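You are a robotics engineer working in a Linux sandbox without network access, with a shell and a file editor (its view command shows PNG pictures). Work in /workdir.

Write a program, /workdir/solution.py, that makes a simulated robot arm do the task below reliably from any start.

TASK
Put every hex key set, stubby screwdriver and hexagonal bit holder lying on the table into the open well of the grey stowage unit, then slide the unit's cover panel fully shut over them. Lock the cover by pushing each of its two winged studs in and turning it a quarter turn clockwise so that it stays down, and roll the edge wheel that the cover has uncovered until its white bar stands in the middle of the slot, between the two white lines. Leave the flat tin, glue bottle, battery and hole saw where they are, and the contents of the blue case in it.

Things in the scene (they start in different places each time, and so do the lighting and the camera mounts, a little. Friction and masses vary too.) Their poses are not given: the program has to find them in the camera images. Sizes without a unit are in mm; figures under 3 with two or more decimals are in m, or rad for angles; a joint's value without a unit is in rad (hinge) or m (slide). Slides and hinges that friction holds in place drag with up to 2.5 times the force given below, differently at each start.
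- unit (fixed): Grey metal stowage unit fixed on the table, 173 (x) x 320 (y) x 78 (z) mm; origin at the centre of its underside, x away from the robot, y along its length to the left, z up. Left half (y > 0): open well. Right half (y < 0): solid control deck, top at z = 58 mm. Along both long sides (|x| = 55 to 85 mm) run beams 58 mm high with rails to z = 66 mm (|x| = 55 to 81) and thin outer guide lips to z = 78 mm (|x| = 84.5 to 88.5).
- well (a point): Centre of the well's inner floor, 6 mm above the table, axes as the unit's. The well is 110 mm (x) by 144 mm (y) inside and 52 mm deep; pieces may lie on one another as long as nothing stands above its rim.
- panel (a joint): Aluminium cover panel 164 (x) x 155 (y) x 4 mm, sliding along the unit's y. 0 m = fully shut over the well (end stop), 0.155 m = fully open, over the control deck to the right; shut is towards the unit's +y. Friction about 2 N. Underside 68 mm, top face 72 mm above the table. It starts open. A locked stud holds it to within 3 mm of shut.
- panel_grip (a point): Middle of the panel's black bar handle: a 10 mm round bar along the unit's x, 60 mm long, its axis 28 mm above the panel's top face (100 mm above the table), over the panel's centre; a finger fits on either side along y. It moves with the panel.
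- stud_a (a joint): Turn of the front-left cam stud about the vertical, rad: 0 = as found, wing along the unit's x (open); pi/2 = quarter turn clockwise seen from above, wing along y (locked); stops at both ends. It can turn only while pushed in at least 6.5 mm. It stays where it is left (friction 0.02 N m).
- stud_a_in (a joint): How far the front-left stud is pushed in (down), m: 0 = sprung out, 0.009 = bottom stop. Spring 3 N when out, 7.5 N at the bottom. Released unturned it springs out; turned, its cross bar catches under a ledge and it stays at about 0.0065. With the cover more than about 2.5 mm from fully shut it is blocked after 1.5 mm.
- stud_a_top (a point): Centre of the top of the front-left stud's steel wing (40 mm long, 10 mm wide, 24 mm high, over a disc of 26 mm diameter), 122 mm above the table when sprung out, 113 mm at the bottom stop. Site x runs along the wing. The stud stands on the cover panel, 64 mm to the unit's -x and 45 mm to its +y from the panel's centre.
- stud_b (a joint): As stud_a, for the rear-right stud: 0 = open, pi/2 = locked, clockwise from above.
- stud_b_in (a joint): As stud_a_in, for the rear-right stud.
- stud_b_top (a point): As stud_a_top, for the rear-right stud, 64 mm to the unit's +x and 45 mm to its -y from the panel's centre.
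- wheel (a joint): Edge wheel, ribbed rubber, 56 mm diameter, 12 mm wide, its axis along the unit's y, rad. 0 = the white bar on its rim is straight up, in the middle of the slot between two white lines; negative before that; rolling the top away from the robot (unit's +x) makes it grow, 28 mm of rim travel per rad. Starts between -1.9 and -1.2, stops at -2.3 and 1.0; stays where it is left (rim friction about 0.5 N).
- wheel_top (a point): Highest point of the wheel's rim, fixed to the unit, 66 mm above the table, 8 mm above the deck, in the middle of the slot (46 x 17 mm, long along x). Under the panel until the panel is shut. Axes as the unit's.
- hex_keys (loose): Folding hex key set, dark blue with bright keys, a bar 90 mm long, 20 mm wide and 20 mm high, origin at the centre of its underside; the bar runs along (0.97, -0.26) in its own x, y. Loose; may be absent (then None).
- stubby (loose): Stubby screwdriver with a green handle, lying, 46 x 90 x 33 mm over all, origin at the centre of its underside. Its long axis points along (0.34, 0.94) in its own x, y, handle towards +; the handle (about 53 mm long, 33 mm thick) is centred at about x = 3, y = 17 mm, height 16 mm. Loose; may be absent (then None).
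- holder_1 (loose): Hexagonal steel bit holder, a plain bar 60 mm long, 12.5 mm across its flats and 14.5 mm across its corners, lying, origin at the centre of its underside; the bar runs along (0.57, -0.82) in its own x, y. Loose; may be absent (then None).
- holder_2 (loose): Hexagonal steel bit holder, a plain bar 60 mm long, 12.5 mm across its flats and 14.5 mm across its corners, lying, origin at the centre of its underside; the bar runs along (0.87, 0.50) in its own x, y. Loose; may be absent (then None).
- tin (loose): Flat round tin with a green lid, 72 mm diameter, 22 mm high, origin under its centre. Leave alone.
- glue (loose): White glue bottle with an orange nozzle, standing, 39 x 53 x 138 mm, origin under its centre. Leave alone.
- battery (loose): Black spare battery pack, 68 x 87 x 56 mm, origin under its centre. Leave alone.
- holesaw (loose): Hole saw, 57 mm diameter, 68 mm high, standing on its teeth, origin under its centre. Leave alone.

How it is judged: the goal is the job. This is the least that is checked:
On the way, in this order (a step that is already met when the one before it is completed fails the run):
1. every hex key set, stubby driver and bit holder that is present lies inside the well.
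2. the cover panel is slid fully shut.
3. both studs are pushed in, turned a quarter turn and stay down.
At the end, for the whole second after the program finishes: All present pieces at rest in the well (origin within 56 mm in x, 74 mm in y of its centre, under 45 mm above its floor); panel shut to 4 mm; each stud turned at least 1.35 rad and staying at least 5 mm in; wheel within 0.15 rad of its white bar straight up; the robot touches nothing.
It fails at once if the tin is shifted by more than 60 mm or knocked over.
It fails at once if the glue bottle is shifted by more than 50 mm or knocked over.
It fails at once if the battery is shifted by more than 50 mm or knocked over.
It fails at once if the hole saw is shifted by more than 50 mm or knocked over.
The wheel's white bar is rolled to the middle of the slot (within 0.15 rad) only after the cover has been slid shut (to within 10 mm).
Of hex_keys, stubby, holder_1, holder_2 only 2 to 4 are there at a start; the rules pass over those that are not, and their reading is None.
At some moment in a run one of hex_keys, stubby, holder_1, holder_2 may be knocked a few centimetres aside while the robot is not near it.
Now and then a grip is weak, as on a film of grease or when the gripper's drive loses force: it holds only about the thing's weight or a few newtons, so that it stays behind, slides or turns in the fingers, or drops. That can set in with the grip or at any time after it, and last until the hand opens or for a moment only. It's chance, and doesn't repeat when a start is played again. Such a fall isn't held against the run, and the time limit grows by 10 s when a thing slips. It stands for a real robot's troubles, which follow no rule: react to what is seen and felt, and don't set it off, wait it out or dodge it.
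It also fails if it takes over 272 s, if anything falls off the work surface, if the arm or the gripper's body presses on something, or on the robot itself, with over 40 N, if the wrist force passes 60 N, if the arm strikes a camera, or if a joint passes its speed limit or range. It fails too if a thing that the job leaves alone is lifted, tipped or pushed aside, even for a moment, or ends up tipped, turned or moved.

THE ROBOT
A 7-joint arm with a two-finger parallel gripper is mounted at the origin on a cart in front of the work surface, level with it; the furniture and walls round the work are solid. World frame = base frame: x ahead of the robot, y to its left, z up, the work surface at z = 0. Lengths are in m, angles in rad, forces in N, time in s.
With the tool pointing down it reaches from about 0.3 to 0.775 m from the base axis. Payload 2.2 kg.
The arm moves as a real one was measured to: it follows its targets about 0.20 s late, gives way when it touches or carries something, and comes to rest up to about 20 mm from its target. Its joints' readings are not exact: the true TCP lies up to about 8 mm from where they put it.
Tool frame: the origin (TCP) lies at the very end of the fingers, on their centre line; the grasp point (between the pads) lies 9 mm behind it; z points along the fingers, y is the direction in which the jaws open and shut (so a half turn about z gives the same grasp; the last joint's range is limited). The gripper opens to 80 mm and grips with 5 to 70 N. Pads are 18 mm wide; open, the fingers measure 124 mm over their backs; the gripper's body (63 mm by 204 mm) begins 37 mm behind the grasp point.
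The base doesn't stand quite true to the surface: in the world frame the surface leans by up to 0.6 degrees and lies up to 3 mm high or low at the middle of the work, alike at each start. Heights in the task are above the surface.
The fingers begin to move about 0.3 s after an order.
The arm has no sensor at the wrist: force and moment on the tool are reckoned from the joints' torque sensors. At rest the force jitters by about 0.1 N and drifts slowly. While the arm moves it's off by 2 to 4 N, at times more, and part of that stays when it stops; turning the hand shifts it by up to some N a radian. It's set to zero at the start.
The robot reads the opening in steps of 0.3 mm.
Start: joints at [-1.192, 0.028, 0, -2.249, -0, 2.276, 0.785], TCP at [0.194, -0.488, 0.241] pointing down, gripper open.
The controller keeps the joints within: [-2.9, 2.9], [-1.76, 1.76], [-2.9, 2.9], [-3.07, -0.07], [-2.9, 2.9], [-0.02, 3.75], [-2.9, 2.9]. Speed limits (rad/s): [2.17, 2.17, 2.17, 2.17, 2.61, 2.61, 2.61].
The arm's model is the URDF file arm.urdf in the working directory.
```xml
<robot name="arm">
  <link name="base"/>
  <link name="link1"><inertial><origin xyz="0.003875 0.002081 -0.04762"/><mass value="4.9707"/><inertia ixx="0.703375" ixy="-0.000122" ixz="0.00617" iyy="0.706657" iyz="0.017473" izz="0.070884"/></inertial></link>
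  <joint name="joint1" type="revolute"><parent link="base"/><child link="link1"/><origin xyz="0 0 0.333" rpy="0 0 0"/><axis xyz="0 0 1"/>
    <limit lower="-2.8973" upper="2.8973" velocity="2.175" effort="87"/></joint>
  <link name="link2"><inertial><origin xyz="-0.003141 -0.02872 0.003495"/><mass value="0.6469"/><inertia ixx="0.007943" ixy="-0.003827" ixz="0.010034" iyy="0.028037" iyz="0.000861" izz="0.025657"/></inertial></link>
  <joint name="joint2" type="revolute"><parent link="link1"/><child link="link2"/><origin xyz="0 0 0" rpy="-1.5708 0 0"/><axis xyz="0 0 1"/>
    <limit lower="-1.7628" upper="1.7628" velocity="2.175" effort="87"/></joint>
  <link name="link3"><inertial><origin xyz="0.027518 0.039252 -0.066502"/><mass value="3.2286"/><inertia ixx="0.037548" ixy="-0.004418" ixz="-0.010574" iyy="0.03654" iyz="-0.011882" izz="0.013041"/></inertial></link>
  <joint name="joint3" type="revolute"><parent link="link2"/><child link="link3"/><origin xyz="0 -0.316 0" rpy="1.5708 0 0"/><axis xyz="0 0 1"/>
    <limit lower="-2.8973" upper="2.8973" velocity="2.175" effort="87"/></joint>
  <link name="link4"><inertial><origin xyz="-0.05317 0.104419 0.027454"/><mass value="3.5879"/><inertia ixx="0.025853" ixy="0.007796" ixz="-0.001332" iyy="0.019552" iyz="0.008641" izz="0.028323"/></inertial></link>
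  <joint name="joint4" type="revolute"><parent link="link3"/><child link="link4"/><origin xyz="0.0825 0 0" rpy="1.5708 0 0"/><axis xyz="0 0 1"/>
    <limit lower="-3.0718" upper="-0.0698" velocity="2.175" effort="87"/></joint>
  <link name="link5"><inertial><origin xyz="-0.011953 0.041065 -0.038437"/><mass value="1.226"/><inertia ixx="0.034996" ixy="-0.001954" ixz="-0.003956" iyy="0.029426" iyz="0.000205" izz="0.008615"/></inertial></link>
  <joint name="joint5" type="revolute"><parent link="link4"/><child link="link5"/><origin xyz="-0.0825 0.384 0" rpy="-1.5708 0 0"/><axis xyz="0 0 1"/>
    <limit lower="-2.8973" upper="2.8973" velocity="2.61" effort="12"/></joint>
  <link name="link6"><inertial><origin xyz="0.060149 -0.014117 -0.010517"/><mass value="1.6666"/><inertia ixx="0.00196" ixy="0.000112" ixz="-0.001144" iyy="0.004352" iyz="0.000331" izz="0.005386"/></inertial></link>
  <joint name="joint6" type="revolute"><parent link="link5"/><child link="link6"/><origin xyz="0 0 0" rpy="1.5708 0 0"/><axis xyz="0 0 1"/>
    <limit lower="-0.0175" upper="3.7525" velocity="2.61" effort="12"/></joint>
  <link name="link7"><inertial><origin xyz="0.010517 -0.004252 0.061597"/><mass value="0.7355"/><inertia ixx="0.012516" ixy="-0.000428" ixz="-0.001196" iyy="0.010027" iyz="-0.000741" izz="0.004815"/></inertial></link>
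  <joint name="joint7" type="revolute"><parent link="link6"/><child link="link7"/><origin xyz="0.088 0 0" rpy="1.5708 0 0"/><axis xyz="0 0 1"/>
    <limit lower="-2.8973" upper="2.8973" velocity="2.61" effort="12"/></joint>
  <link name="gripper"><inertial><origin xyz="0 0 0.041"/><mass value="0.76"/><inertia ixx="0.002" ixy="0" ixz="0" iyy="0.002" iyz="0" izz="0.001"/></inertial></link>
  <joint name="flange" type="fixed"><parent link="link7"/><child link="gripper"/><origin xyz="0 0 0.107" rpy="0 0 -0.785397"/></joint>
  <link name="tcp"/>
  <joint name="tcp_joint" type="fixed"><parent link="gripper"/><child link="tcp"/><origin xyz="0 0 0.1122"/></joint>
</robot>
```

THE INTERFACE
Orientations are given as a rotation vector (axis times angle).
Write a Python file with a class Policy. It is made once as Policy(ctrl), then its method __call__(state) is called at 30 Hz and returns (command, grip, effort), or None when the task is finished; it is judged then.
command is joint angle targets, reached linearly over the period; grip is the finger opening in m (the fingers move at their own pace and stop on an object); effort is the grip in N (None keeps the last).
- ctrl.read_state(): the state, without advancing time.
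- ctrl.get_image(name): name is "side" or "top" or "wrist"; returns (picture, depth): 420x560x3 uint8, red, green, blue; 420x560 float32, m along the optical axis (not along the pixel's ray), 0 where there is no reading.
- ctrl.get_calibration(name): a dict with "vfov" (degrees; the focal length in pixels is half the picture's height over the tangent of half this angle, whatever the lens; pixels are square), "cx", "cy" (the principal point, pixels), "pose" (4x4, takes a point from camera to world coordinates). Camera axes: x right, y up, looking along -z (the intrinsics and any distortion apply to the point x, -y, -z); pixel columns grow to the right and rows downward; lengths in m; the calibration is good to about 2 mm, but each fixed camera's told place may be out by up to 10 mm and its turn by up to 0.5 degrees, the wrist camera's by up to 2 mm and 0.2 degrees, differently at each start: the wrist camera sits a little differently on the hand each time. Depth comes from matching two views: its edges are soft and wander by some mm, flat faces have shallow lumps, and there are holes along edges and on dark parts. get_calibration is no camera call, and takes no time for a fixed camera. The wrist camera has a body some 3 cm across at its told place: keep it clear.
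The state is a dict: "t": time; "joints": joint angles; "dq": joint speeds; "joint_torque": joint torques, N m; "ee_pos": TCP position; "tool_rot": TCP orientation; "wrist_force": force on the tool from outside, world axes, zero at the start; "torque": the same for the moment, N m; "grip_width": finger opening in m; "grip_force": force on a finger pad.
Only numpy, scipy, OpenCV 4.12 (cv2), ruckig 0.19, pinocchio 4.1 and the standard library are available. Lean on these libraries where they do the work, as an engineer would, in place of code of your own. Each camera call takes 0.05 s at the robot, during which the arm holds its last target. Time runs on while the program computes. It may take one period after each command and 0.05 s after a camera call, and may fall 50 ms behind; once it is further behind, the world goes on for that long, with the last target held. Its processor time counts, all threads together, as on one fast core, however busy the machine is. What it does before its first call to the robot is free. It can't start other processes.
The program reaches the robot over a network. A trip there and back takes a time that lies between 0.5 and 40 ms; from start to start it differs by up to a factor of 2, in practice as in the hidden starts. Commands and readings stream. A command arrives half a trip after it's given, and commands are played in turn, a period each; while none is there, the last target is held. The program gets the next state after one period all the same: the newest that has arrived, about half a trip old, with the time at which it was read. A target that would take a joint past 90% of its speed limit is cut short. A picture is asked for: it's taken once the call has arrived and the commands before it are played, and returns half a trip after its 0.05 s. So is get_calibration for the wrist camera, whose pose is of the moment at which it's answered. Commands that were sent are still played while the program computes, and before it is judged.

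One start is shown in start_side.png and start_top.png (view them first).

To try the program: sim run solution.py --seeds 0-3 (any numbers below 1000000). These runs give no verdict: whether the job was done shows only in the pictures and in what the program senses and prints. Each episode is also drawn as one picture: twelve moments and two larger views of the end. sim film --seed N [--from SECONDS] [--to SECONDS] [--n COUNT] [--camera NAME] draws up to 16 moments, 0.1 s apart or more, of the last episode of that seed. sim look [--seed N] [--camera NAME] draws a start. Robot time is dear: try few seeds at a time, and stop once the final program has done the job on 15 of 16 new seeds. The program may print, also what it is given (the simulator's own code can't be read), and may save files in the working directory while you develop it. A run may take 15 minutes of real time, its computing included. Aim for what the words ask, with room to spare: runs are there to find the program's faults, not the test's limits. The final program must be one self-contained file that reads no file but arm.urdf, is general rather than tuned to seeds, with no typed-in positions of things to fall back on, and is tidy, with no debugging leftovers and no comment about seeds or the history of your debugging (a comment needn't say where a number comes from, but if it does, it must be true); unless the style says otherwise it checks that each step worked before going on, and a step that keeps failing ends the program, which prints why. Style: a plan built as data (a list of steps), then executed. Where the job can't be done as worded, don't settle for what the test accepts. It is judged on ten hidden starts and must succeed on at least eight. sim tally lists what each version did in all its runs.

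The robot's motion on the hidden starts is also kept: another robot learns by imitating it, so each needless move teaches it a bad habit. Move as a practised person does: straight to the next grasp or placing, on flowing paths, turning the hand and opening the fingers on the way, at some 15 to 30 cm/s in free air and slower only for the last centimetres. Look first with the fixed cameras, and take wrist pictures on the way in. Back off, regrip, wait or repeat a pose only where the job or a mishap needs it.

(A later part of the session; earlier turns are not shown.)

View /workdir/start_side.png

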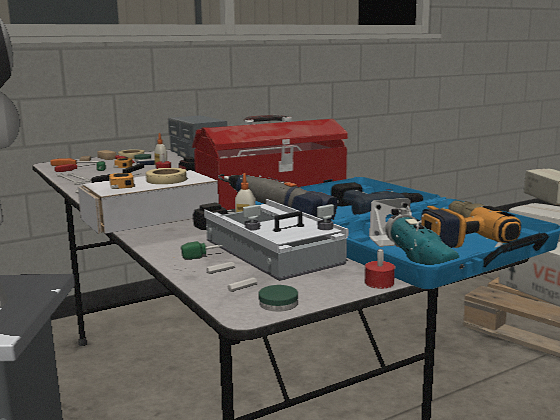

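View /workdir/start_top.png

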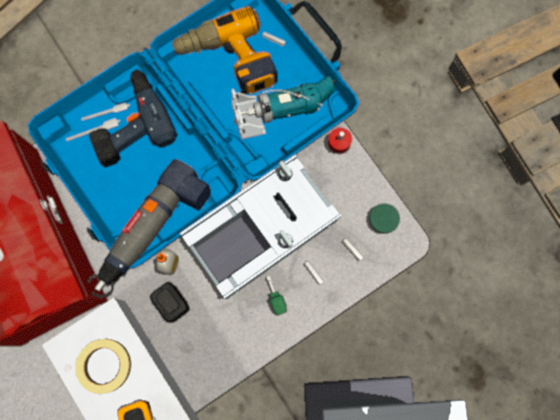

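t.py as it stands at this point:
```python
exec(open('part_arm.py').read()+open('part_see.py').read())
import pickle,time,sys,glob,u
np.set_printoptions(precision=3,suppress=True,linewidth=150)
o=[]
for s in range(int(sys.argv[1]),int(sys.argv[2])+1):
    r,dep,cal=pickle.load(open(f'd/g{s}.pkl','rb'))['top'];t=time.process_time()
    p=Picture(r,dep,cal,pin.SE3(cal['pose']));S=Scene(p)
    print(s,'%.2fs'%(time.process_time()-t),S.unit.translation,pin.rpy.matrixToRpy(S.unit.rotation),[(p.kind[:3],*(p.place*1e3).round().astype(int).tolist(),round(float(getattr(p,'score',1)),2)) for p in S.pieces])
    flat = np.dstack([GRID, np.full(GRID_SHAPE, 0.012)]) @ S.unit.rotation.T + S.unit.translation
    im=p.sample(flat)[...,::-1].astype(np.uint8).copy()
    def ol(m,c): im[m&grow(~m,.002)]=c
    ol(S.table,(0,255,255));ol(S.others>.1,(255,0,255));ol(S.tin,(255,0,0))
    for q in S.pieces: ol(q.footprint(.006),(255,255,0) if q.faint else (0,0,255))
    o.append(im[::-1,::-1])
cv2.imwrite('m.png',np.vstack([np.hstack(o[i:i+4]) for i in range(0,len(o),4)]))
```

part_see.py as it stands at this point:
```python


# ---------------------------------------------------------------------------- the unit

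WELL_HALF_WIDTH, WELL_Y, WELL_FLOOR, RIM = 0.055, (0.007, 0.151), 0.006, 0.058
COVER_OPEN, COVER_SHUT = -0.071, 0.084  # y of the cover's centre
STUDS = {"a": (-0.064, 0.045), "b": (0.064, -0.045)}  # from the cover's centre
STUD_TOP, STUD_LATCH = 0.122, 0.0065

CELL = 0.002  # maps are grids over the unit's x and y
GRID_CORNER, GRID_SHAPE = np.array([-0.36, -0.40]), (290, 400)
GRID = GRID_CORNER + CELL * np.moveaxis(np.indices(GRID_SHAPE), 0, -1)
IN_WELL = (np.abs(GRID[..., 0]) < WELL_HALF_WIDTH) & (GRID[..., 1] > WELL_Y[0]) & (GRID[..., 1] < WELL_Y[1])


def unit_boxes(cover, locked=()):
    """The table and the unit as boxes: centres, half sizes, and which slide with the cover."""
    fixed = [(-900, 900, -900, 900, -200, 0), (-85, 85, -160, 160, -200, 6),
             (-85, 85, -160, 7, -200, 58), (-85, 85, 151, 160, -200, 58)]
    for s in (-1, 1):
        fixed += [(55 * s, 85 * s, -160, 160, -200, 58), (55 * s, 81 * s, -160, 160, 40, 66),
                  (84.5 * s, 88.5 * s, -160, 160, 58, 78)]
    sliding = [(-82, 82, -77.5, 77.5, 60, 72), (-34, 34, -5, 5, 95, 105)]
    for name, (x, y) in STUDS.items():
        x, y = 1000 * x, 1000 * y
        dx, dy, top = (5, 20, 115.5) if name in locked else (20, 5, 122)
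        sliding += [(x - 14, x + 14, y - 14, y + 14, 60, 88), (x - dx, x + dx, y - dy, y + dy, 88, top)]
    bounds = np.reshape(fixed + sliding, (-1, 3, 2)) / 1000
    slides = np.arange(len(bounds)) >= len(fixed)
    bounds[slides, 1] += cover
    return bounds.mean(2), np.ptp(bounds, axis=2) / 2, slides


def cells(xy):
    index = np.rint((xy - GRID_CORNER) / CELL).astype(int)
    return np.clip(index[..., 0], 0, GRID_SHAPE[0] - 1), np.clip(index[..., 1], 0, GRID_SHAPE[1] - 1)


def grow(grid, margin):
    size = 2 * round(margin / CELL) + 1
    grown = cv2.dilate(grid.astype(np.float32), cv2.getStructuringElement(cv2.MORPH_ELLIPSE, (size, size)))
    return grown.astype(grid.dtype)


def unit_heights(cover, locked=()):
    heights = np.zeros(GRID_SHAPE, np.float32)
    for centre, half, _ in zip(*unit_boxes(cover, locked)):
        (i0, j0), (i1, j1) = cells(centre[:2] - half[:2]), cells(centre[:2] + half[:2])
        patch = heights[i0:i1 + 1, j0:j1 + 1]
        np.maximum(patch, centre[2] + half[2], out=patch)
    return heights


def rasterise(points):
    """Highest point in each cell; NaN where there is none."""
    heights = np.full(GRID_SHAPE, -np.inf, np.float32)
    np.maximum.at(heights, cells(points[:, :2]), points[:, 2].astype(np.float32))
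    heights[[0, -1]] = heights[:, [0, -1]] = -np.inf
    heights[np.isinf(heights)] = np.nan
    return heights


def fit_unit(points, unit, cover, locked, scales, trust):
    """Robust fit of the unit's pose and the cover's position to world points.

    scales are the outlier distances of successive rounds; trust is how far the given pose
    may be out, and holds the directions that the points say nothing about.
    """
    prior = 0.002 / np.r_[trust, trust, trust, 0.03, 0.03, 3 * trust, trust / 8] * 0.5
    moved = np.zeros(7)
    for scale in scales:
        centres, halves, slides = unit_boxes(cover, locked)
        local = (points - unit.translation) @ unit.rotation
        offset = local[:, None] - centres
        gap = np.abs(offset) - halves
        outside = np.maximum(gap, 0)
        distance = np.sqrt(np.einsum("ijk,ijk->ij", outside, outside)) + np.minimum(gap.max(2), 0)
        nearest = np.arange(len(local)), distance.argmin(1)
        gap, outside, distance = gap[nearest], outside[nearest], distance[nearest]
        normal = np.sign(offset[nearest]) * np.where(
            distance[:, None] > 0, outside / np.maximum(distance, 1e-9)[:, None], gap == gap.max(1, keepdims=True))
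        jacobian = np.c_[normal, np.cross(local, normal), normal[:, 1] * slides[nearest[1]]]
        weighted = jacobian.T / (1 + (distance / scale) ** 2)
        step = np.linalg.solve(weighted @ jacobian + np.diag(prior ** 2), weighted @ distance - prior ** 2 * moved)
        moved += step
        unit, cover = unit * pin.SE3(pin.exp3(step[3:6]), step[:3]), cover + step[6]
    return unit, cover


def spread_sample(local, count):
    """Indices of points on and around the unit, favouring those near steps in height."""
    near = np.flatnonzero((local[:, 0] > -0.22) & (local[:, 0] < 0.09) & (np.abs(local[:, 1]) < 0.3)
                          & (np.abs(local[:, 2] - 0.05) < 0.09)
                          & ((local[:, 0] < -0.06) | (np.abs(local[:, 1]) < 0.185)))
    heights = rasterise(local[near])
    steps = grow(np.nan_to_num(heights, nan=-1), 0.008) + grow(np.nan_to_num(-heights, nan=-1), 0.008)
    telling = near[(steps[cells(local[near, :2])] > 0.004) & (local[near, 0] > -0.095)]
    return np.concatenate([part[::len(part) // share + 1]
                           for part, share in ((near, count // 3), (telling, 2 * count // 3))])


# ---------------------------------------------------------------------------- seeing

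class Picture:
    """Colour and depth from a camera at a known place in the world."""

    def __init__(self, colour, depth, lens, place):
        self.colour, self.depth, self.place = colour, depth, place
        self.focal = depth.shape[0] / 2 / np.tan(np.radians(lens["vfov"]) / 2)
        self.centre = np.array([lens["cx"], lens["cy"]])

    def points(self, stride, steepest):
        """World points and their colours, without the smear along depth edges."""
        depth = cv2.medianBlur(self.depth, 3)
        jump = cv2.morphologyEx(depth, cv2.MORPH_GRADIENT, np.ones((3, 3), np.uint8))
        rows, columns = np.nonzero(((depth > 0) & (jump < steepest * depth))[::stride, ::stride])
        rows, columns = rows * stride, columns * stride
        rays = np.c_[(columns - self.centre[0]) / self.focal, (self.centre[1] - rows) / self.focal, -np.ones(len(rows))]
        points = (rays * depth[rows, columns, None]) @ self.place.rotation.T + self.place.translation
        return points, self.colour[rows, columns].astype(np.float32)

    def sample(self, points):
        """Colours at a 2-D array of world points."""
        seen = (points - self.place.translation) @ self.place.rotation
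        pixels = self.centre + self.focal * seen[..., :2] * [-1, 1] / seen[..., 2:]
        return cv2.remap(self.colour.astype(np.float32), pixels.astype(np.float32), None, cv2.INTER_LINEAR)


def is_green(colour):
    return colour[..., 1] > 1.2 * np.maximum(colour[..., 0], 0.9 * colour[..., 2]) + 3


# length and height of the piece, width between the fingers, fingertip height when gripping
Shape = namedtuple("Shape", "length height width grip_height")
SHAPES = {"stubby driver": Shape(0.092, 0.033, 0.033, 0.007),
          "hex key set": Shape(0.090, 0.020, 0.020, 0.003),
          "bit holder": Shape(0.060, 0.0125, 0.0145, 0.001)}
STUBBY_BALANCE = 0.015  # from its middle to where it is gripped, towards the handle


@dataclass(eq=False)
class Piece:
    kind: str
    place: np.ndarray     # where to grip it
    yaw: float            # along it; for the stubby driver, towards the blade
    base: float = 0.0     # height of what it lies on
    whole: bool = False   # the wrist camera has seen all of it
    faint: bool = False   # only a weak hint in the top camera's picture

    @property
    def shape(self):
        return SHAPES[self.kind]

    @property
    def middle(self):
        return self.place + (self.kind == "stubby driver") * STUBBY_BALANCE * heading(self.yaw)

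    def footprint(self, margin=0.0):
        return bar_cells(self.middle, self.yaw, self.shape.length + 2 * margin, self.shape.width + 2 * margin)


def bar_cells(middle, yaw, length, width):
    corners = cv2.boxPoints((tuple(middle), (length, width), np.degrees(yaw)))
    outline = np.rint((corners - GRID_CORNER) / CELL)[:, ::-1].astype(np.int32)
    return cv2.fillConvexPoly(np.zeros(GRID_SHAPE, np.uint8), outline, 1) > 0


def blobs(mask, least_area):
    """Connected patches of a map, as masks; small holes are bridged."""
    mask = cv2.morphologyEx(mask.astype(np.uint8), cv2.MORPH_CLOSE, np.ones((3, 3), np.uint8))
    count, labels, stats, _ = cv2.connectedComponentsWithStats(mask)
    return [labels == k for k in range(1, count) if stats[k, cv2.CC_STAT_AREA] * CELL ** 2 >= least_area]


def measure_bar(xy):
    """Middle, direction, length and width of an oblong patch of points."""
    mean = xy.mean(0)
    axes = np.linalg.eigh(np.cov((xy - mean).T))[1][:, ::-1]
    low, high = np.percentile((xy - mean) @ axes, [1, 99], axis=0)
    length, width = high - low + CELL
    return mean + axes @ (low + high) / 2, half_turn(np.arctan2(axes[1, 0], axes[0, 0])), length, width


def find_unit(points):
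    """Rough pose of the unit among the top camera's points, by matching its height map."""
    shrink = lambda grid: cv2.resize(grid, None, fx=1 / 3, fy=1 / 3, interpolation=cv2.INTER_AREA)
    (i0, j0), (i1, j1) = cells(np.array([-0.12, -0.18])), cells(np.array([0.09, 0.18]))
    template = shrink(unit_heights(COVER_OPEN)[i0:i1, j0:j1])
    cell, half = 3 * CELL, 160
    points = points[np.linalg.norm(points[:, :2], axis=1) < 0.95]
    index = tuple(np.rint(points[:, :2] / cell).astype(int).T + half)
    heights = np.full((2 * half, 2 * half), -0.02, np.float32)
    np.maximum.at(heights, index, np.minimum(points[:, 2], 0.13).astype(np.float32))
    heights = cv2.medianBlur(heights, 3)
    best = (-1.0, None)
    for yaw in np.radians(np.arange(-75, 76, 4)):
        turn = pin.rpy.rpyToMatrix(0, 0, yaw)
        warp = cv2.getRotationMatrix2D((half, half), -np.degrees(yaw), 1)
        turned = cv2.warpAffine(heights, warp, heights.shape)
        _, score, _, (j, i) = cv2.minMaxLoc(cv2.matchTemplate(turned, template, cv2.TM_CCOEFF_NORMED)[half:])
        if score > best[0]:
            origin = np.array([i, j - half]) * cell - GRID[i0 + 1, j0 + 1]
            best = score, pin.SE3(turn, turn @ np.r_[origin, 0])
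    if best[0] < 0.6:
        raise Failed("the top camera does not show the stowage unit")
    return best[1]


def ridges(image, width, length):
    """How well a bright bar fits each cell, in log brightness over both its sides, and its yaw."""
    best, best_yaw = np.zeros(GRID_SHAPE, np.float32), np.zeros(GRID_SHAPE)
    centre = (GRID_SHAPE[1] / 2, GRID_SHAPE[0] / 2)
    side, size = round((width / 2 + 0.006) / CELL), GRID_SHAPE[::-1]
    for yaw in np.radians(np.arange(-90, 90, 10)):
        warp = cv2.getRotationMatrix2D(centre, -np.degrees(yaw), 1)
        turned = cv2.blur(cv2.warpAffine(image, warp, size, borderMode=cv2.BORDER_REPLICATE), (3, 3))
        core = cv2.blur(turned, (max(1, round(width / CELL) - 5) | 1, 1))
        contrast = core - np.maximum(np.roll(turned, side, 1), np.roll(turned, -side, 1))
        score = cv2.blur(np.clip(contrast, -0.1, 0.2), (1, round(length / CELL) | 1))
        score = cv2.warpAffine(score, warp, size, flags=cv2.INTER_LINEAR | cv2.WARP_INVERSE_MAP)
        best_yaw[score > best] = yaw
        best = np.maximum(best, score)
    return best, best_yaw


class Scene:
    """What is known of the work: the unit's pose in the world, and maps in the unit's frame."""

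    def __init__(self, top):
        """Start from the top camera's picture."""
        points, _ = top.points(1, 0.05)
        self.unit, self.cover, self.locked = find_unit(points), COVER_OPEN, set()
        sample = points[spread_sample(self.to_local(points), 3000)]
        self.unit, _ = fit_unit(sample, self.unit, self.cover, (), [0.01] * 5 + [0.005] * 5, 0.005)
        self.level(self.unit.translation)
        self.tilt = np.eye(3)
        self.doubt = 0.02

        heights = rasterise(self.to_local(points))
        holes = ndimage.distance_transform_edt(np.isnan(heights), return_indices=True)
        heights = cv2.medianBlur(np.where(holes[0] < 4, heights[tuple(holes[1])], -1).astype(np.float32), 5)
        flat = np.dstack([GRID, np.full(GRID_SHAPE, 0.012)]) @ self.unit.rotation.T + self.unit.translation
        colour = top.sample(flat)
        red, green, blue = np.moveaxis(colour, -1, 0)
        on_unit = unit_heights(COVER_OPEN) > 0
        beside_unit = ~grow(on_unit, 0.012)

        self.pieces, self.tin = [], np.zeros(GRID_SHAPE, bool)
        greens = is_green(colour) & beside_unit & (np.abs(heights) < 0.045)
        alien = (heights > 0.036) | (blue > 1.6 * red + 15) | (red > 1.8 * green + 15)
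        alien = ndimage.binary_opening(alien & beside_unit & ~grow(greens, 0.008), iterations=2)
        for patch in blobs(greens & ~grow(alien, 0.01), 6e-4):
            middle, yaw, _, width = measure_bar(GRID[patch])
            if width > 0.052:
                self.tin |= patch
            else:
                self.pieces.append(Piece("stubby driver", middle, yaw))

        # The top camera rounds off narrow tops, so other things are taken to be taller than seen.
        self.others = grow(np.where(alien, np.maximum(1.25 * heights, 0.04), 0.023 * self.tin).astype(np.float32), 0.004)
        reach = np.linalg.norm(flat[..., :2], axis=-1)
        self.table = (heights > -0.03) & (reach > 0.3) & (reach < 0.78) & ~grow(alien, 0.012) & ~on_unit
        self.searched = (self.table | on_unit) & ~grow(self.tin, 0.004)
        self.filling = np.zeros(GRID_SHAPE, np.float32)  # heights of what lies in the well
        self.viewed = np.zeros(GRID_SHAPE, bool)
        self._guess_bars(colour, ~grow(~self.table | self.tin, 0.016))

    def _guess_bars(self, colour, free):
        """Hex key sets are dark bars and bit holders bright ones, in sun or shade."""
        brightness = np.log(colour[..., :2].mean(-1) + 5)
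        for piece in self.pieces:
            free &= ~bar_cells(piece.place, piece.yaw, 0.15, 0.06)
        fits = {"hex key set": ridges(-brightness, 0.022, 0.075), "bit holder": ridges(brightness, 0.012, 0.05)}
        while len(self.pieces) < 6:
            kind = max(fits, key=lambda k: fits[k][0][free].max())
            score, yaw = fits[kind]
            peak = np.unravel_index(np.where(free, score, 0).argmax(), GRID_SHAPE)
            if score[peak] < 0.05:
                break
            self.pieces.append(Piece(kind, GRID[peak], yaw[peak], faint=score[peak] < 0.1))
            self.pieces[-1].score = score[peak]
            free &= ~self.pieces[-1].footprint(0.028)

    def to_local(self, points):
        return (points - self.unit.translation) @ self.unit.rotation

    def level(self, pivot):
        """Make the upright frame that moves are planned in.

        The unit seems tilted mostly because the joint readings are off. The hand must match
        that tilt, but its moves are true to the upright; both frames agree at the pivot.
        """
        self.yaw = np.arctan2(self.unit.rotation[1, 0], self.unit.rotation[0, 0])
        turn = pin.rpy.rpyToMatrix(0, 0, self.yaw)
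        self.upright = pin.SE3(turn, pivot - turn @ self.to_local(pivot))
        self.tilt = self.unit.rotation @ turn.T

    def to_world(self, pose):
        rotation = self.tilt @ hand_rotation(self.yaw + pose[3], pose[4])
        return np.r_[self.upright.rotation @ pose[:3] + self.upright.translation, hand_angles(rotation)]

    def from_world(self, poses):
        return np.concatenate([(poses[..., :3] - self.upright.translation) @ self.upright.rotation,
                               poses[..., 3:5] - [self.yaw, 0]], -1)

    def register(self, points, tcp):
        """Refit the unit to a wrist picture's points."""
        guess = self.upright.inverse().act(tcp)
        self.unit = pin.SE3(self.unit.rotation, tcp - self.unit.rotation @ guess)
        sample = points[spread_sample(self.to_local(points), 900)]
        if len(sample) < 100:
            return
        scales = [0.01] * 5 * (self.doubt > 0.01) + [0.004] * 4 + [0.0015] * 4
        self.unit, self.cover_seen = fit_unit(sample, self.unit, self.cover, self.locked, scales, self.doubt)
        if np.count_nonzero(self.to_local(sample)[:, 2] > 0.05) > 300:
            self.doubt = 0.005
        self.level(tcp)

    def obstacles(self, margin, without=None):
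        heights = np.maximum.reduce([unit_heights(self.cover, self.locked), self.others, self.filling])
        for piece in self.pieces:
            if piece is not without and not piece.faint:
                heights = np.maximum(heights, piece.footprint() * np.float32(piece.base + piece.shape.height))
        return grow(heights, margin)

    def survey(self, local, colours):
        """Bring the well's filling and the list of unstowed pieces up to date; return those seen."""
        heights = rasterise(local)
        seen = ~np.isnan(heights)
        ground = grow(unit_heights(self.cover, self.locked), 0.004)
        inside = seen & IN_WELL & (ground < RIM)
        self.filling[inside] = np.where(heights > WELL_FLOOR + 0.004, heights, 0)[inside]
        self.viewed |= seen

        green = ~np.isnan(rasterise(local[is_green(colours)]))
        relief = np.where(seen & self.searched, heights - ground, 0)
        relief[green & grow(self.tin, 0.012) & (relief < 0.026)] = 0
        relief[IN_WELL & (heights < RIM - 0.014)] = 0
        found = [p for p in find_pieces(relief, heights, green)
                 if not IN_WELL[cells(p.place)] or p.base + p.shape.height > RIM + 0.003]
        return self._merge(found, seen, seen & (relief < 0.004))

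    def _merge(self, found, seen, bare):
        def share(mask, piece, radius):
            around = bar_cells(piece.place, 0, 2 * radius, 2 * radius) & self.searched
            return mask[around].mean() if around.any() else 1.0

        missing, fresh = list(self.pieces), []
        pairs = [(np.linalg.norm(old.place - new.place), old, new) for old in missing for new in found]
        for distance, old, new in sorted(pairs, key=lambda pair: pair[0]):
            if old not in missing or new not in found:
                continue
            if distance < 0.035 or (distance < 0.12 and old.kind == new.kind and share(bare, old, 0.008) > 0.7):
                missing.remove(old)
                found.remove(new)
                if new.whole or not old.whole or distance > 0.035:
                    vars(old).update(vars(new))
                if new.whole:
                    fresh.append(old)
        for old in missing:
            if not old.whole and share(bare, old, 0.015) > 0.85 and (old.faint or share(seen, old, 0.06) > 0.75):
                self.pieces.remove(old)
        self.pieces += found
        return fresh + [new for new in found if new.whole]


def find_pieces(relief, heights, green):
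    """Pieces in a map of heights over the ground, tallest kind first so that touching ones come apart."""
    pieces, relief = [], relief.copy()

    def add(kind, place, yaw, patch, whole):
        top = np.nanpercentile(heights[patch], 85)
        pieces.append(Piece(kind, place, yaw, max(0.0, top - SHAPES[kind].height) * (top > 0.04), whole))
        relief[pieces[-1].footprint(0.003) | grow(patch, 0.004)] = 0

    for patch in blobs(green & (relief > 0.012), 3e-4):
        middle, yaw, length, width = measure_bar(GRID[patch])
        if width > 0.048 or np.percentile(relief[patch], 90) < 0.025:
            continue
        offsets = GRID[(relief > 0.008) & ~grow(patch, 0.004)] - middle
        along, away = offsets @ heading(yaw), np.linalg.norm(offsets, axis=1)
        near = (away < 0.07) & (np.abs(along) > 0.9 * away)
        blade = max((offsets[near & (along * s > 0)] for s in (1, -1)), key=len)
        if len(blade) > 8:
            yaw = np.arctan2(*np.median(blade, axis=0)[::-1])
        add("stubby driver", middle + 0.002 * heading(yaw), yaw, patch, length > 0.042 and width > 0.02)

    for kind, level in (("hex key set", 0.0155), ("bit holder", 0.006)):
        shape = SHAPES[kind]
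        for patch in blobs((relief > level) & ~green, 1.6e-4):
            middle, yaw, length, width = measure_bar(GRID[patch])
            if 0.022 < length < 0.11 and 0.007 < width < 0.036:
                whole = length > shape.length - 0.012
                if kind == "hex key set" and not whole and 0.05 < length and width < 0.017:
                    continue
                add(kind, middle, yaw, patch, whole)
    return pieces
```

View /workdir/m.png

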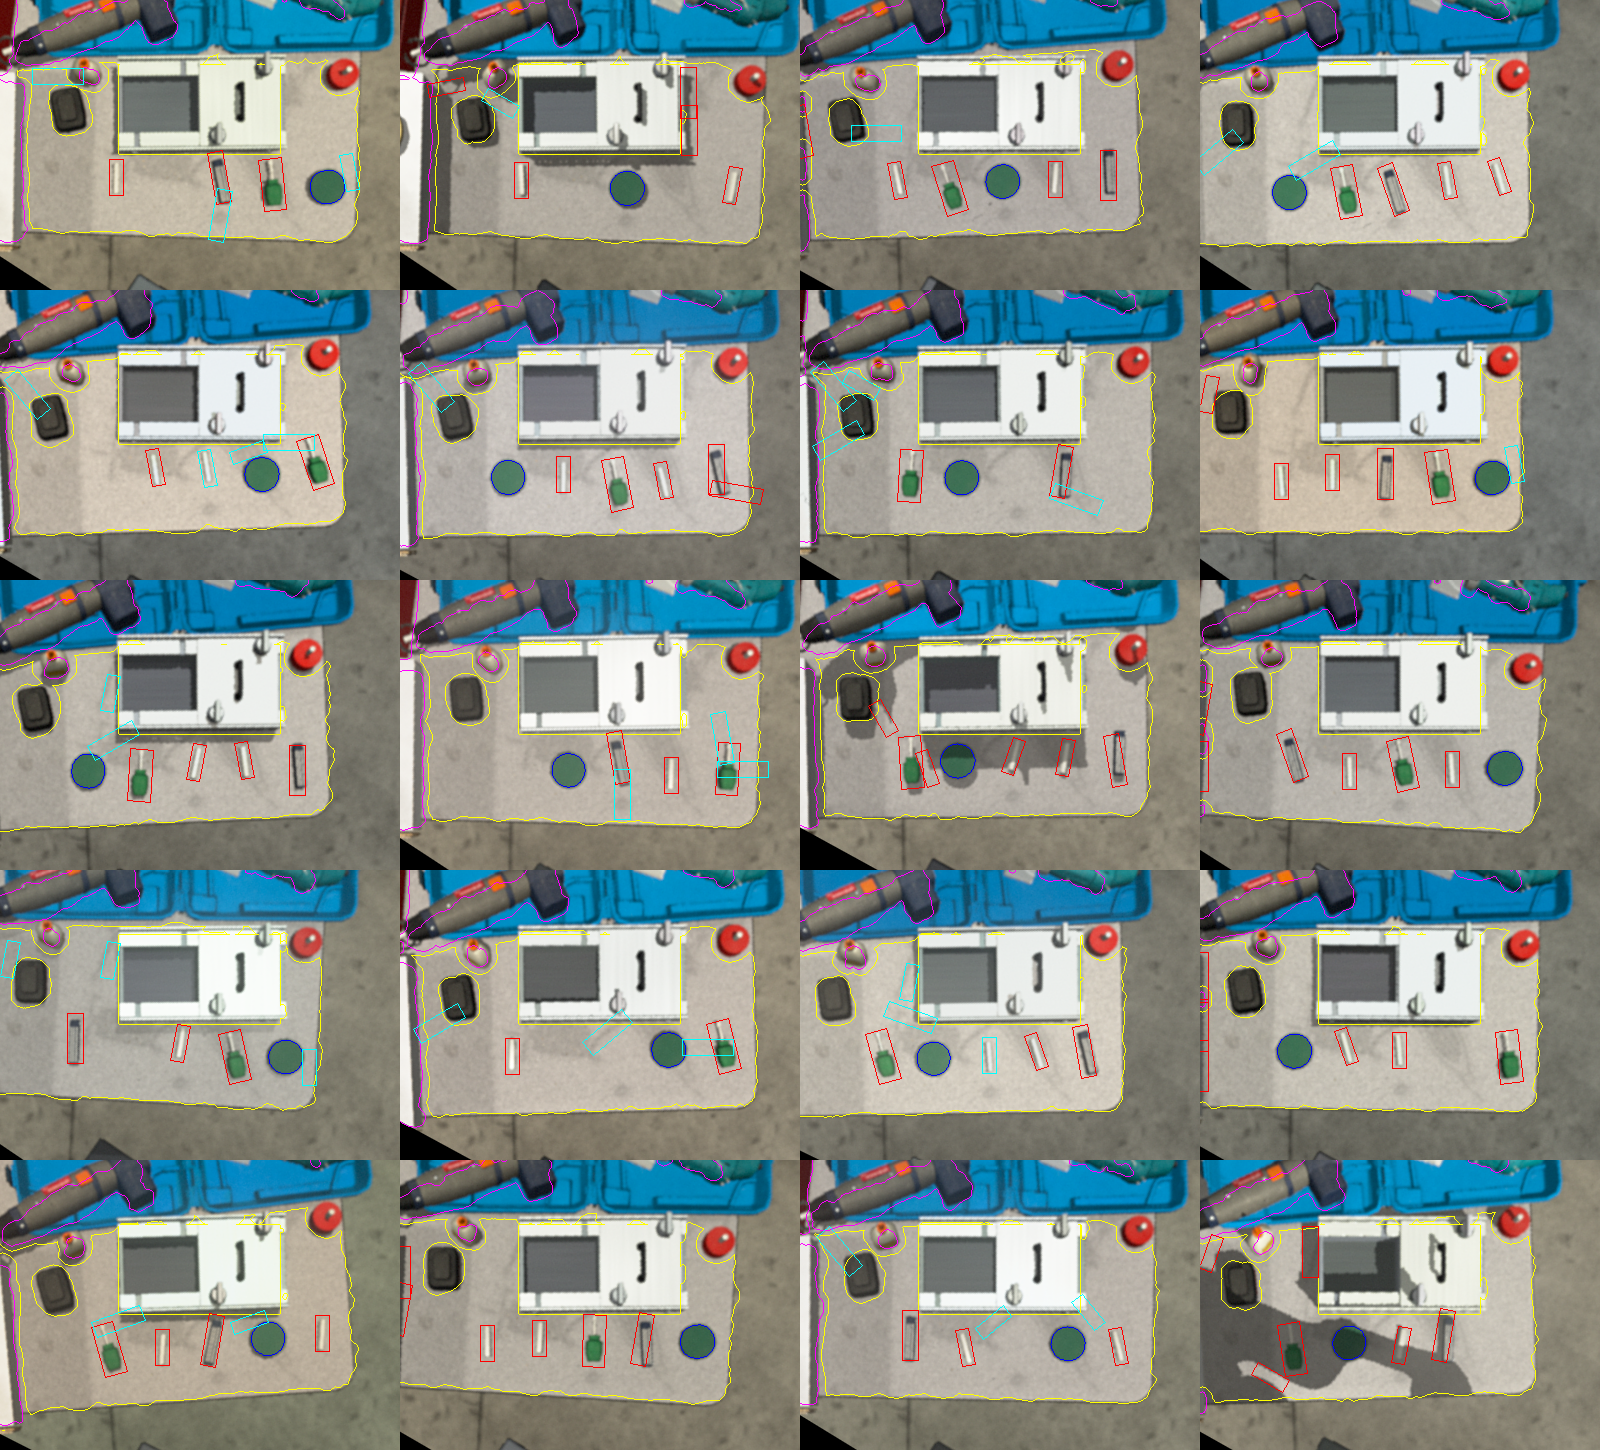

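```bash
cd /workdir; python3 - <<'E'
s=open('part_see.py').read()
a=s.index("def ridges(");b=s.index("class Scene")
s=s[:a]+'''def find_bars(cues, free, width, length):
    """How well a bar fits each cell, and its yaw.

    cues are maps, scaled so that a bar stands about 1 above both its sides in each of them.
    The weakest cue counts, so a shadow, which is only dark, scores nothing.
    """
    best, best_yaw = np.zeros(GRID_SHAPE, np.float32), np.zeros(GRID_SHAPE)
    centre, size = (GRID_SHAPE[1] / 2, GRID_SHAPE[0] / 2), GRID_SHAPE[::-1]
    side = round((width / 2 + 0.006) / CELL)
    stack = cv2.blur(np.dstack(cues + [free]).astype(np.float32), (3, 3))
    for yaw in np.radians(np.arange(-90, 90, 15)):
        warp = cv2.getRotationMatrix2D(centre, -np.degrees(yaw), 1)
        turned = cv2.warpAffine(stack, warp, size)
        core = cv2.blur(turned, (max(1, round(width / CELL) - 5) | 1, 1))
        contrast = core - np.maximum(np.roll(turned, side, 1), np.roll(turned, -side, 1))
        layers = [np.clip(contrast[..., k], -1, 1.5) * turned[..., -1] for k in range(len(cues))]
        score = np.minimum.reduce([cv2.blur(layer, (1, round(length / CELL) | 1)) for layer in layers])
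        score = cv2.warpAffine(score, warp, size, flags=cv2.INTER_LINEAR | cv2.WARP_INVERSE_MAP)
        best_yaw[score > best] = yaw
        best = np.maximum(best, score)
    return best, best_yaw


'''+s[b:]
a=s.index("    def _guess_bars(");b=s.index("    def to_local")
s=s[:a]+'''    def _guess_bars(self, colour, heights, free):
        """Hex key sets are dark, raised bars; bit holders are bright and less red than the table."""
        red, green, _ = np.log(np.moveaxis(colour, -1, 0) + 5)
        for piece in self.pieces:
            free &= ~bar_cells(piece.place, piece.yaw, 0.13, 0.05)
        fits = {"hex key set": find_bars([-green / 0.15, heights / 0.005], free, 0.022, 0.075),
                "bit holder": find_bars([green / 0.12, (green - red) / 0.02], free, 0.012, 0.05)}
        while len(self.pieces) < 6:
            kind = max(fits, key=lambda k: fits[k][0][free].max())
            score, yaw = fits[kind]
            peak = np.unravel_index(np.where(free, score, 0).argmax(), GRID_SHAPE)
            if score[peak] < 0.25:
                break
            self.pieces.append(Piece(kind, GRID[peak], yaw[peak], faint=score[peak] < 0.55))
            self.pieces[-1].score = score[peak]
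            free &= ~self.pieces[-1].footprint(0.028)

'''+s[b:]
s=s.replace("self._guess_bars(colour, ~grow(~self.table | self.tin, 0.016))","self._guess_bars(colour, heights, ~grow(~self.table | self.tin, 0.01))")
s=s.replace("cell, half = 3 * CELL, 160","cell, half = 4 * CELL, 120").replace("fx=1 / 3, fy=1 / 3","fx=1 / 4, fy=1 / 4").replace("- GRID[i0 + 1, j0 + 1]","- (GRID[i0, j0] + 1.5 * CELL)").replace("cv2.matchTemplate(turned, template, cv2.TM_CCOEFF_NORMED)[half:]","cv2.matchTemplate(turned[half:], template, cv2.TM_CCOEFF_NORMED)").replace("(-75, 76, 4)","(-75, 76, 5)").replace("points), 3000)]","points), 1800)]")
open('part_see.py','w').write(s)
E
export OMP_NUM_THREADS=1 OPENBLAS_NUM_THREADS=1; python3 t.py 1 20; python3 -m cProfile -s cumtime t.py 1 4 | grep -E "string|ndimage" | head -20
```

```text
1 0.44s [ 0.554  0.281 -0.012] [-0.    -0.001  0.541] [('stu', -164, -149, 1.0), ('hex', -142, -40, 1.26), ('bit', -140, 166, 1.07)]
2 0.30s [0.565 0.288 0.006] [-0.013 -0.015  0.585] [('bit', -136, 158, 0.96), ('bit', -160, -264, 0.63)]
3 0.25s [0.575 0.223 0.001] [-0.012  0.011  0.504] [('stu', -172, 94, 1.0), ('hex', -134, -218, 1.32), ('bit', -144, -112, 0.72), ('bit', -136, 204, 0.59), ('hex', -40, 398, 0.38), ('hex', -60, -240, 0.26)]
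4 0.27s [ 0.592  0.228 -0.012] [0.001 0.008 0.511] [('stu', -182, 101, 1.0), ('bit', -142, -98, 1.45), ('bit', -136, -202, 1.18), ('hex', -156, 12, 1.17)]
5 0.28s [ 0.581  0.241 -0.013] [-0.01   0.005  0.473] [('stu', -138, -240, 1.0), ('bit', -138, 86, 1.44), ('bit', -130, -16, 1.01)]
6 0.36s [ 0.581  0.255 -0.   ] [-0.015  0.001  0.526] [('stu', -184, -36, 1.0), ('bit', -162, -124, 1.45), ('bit', -150, 74, 1.43), ('hex', -148, -236, 1.28)]
7 0.30s [ 0.579  0.266 -0.004] [-0.009 -0.001  0.531] [('stu', -166, 179, 1.0), ('hex', -164, -126, 0.84)]
8 0.25s [0.606 0.204 0.002] [-0.008  0.004  0.517] [('stu', -170, -82, 1.0), ('bit', -146, 136, 1.5), ('bit', -164, 238, 1.48), ('hex', -144, 28, 0.68)]
9 0.32s [0.609 0.222 0.002] [-0.014  0.011  0.47 ] [('stu', -188, 117, 1.0), ('bit', -148, 4, 1.48), ('bit', -146, -94, 1.47), ('hex', -130, -194, 0.92), ('hex', -204, -202, 0.72)]
10 0.35s [ 0.568  0.282 -0.011] [-0.003  0.003  0.541] [('stu', -172, -259, 1.0), ('bit', -172, -146, 1.17), ('hex', -142, -42, 1.07), ('hex', -216, -50, 0.36)]
11 0.26s [ 0.557  0.247 -0.004] [-0.005  0.008  0.52 ] [('stu', -160, 177, 1.0), ('hex', -144, -236, 1.07), ('bit', -142, -128, 0.47), ('bit', -132, -30, 0.44)]
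12 0.25s [ 0.591  0.254 -0.005] [-0.007 -0.008  0.576] [('stu', -164, -9, 1.0), ('hex', -144, 210, 1.16), ('bit', -162, -104, 1.13), ('bit', -172, 100, 1.01), ('hex', -182, 398, 0.9), ('hex', -54, 398, 0.69)]
13 0.30s [0.6   0.207 0.006] [-0.011  0.005  0.593] [('stu', -172, -71, 1.0), ('hex', -122, 250, 1.08), ('bit', -134, 40, 0.36)]
14 0.27s [ 0.57   0.277 -0.006] [-0.009  0.01   0.504] [('stu', -150, -253, 1.0), ('bit', -156, 174, 1.45)]
15 0.23s [0.601 0.221 0.014] [-0.005  0.011  0.51 ] [('stu', -168, 227, 1.0), ('bit', -146, -76, 1.49), ('hex', -132, -174, 0.78), ('bit', -150, 20, 0.78)]
16 0.28s [ 0.578  0.228 -0.007] [-0.014  0.005  0.538] [('stu', -169, -222, 1.0), ('bit', -136, 104, 1.49), ('hex', -116, 398, 1.48), ('bit', -138, 0, 1.36), ('hex', -194, 398, 1.25), ('hex', 8, 398, 0.84)]
17 0.25s [ 0.566  0.255 -0.011] [-0.002  0.003  0.454] [('stu', -173, 176, 1.0), ('bit', -160, 74, 1.27), ('hex', -150, -26, 0.98), ('bit', -130, -246, 0.93)]
18 0.34s [ 0.59   0.236 -0.019] [-0.005  0.     0.593] [('stu', -158, 13, 1.0), ('hex', 46, 396, 1.04), ('bit', -150, 226, 0.94), ('bit', -140, 120, 0.84), ('hex', -142, -90, 0.68), ('hex', -62, 398, 0.55)]
19 0.38s [ 0.576  0.274 -0.005] [-0.009 -0.007  0.544] [('hex', -132, 180, 1.13), ('bit', -164, 68, 0.96), ('bit', -156, -236, 0.73), ('hex', -206, 190, 0.28)]
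20 0.28s [0.582 0.214 0.005] [-0.016  0.015  0.498] [('stu', -173, 214, 1.0), ('hex', -104, -88, 0.67), ('hex', -122, 390, 0.51), ('bit', -148, 0, 0.38)]
        4    0.024    0.006    1.357    0.339 <string>:427(__init__)
        4    0.011    0.003    0.617    0.154 <string>:466(_guess_bars)
        8    0.113    0.014    0.599    0.075 <string>:401(find_bars)
        4    0.030    0.008    0.210    0.053 <string>:376(find_unit)
        1    0.000    0.000    0.195    0.195 _ndimage_api.py:1(<module>)
        4    0.054    0.014    0.136    0.034 <string>:255(fit_unit)
        4    0.069    0.017    0.100    0.025 <string>:304(points)
        8    0.050    0.006    0.071    0.009 <string>:314(sample)
        8    0.004    0.000    0.057    0.007 <string>:246(rasterise)
       12    0.046    0.004    0.046    0.004 <string>:483(to_local)
        4    0.019    0.005    0.041    0.010 <string>:282(spread_sample)
      276    0.023    0.000    0.038    0.000 <string>:226(cells)
       63    0.001    0.000    0.034    0.001 <string>:231(grow)
        4    0.024    0.006    0.024    0.006 {built-in method scipy.ndimage._nd_image.euclidean_feature_transform}
        8    0.004    0.000    0.014    0.002 <string>:237(unit_heights)
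       48    0.003    0.000    0.008    0.000 <string>:208(unit_boxes)
        8    0.008    0.001    0.008    0.001 {built-in method scipy.ndimage._nd_image.binary_erosion}
        7    0.001    0.000    0.006    0.001 <string>:367(measure_bar)
       30    0.004    0.000    0.004    0.000 <string>:474(<lambda>)
       27    0.000    0.000    0.003    0.000 <string>:350(footprint)
```

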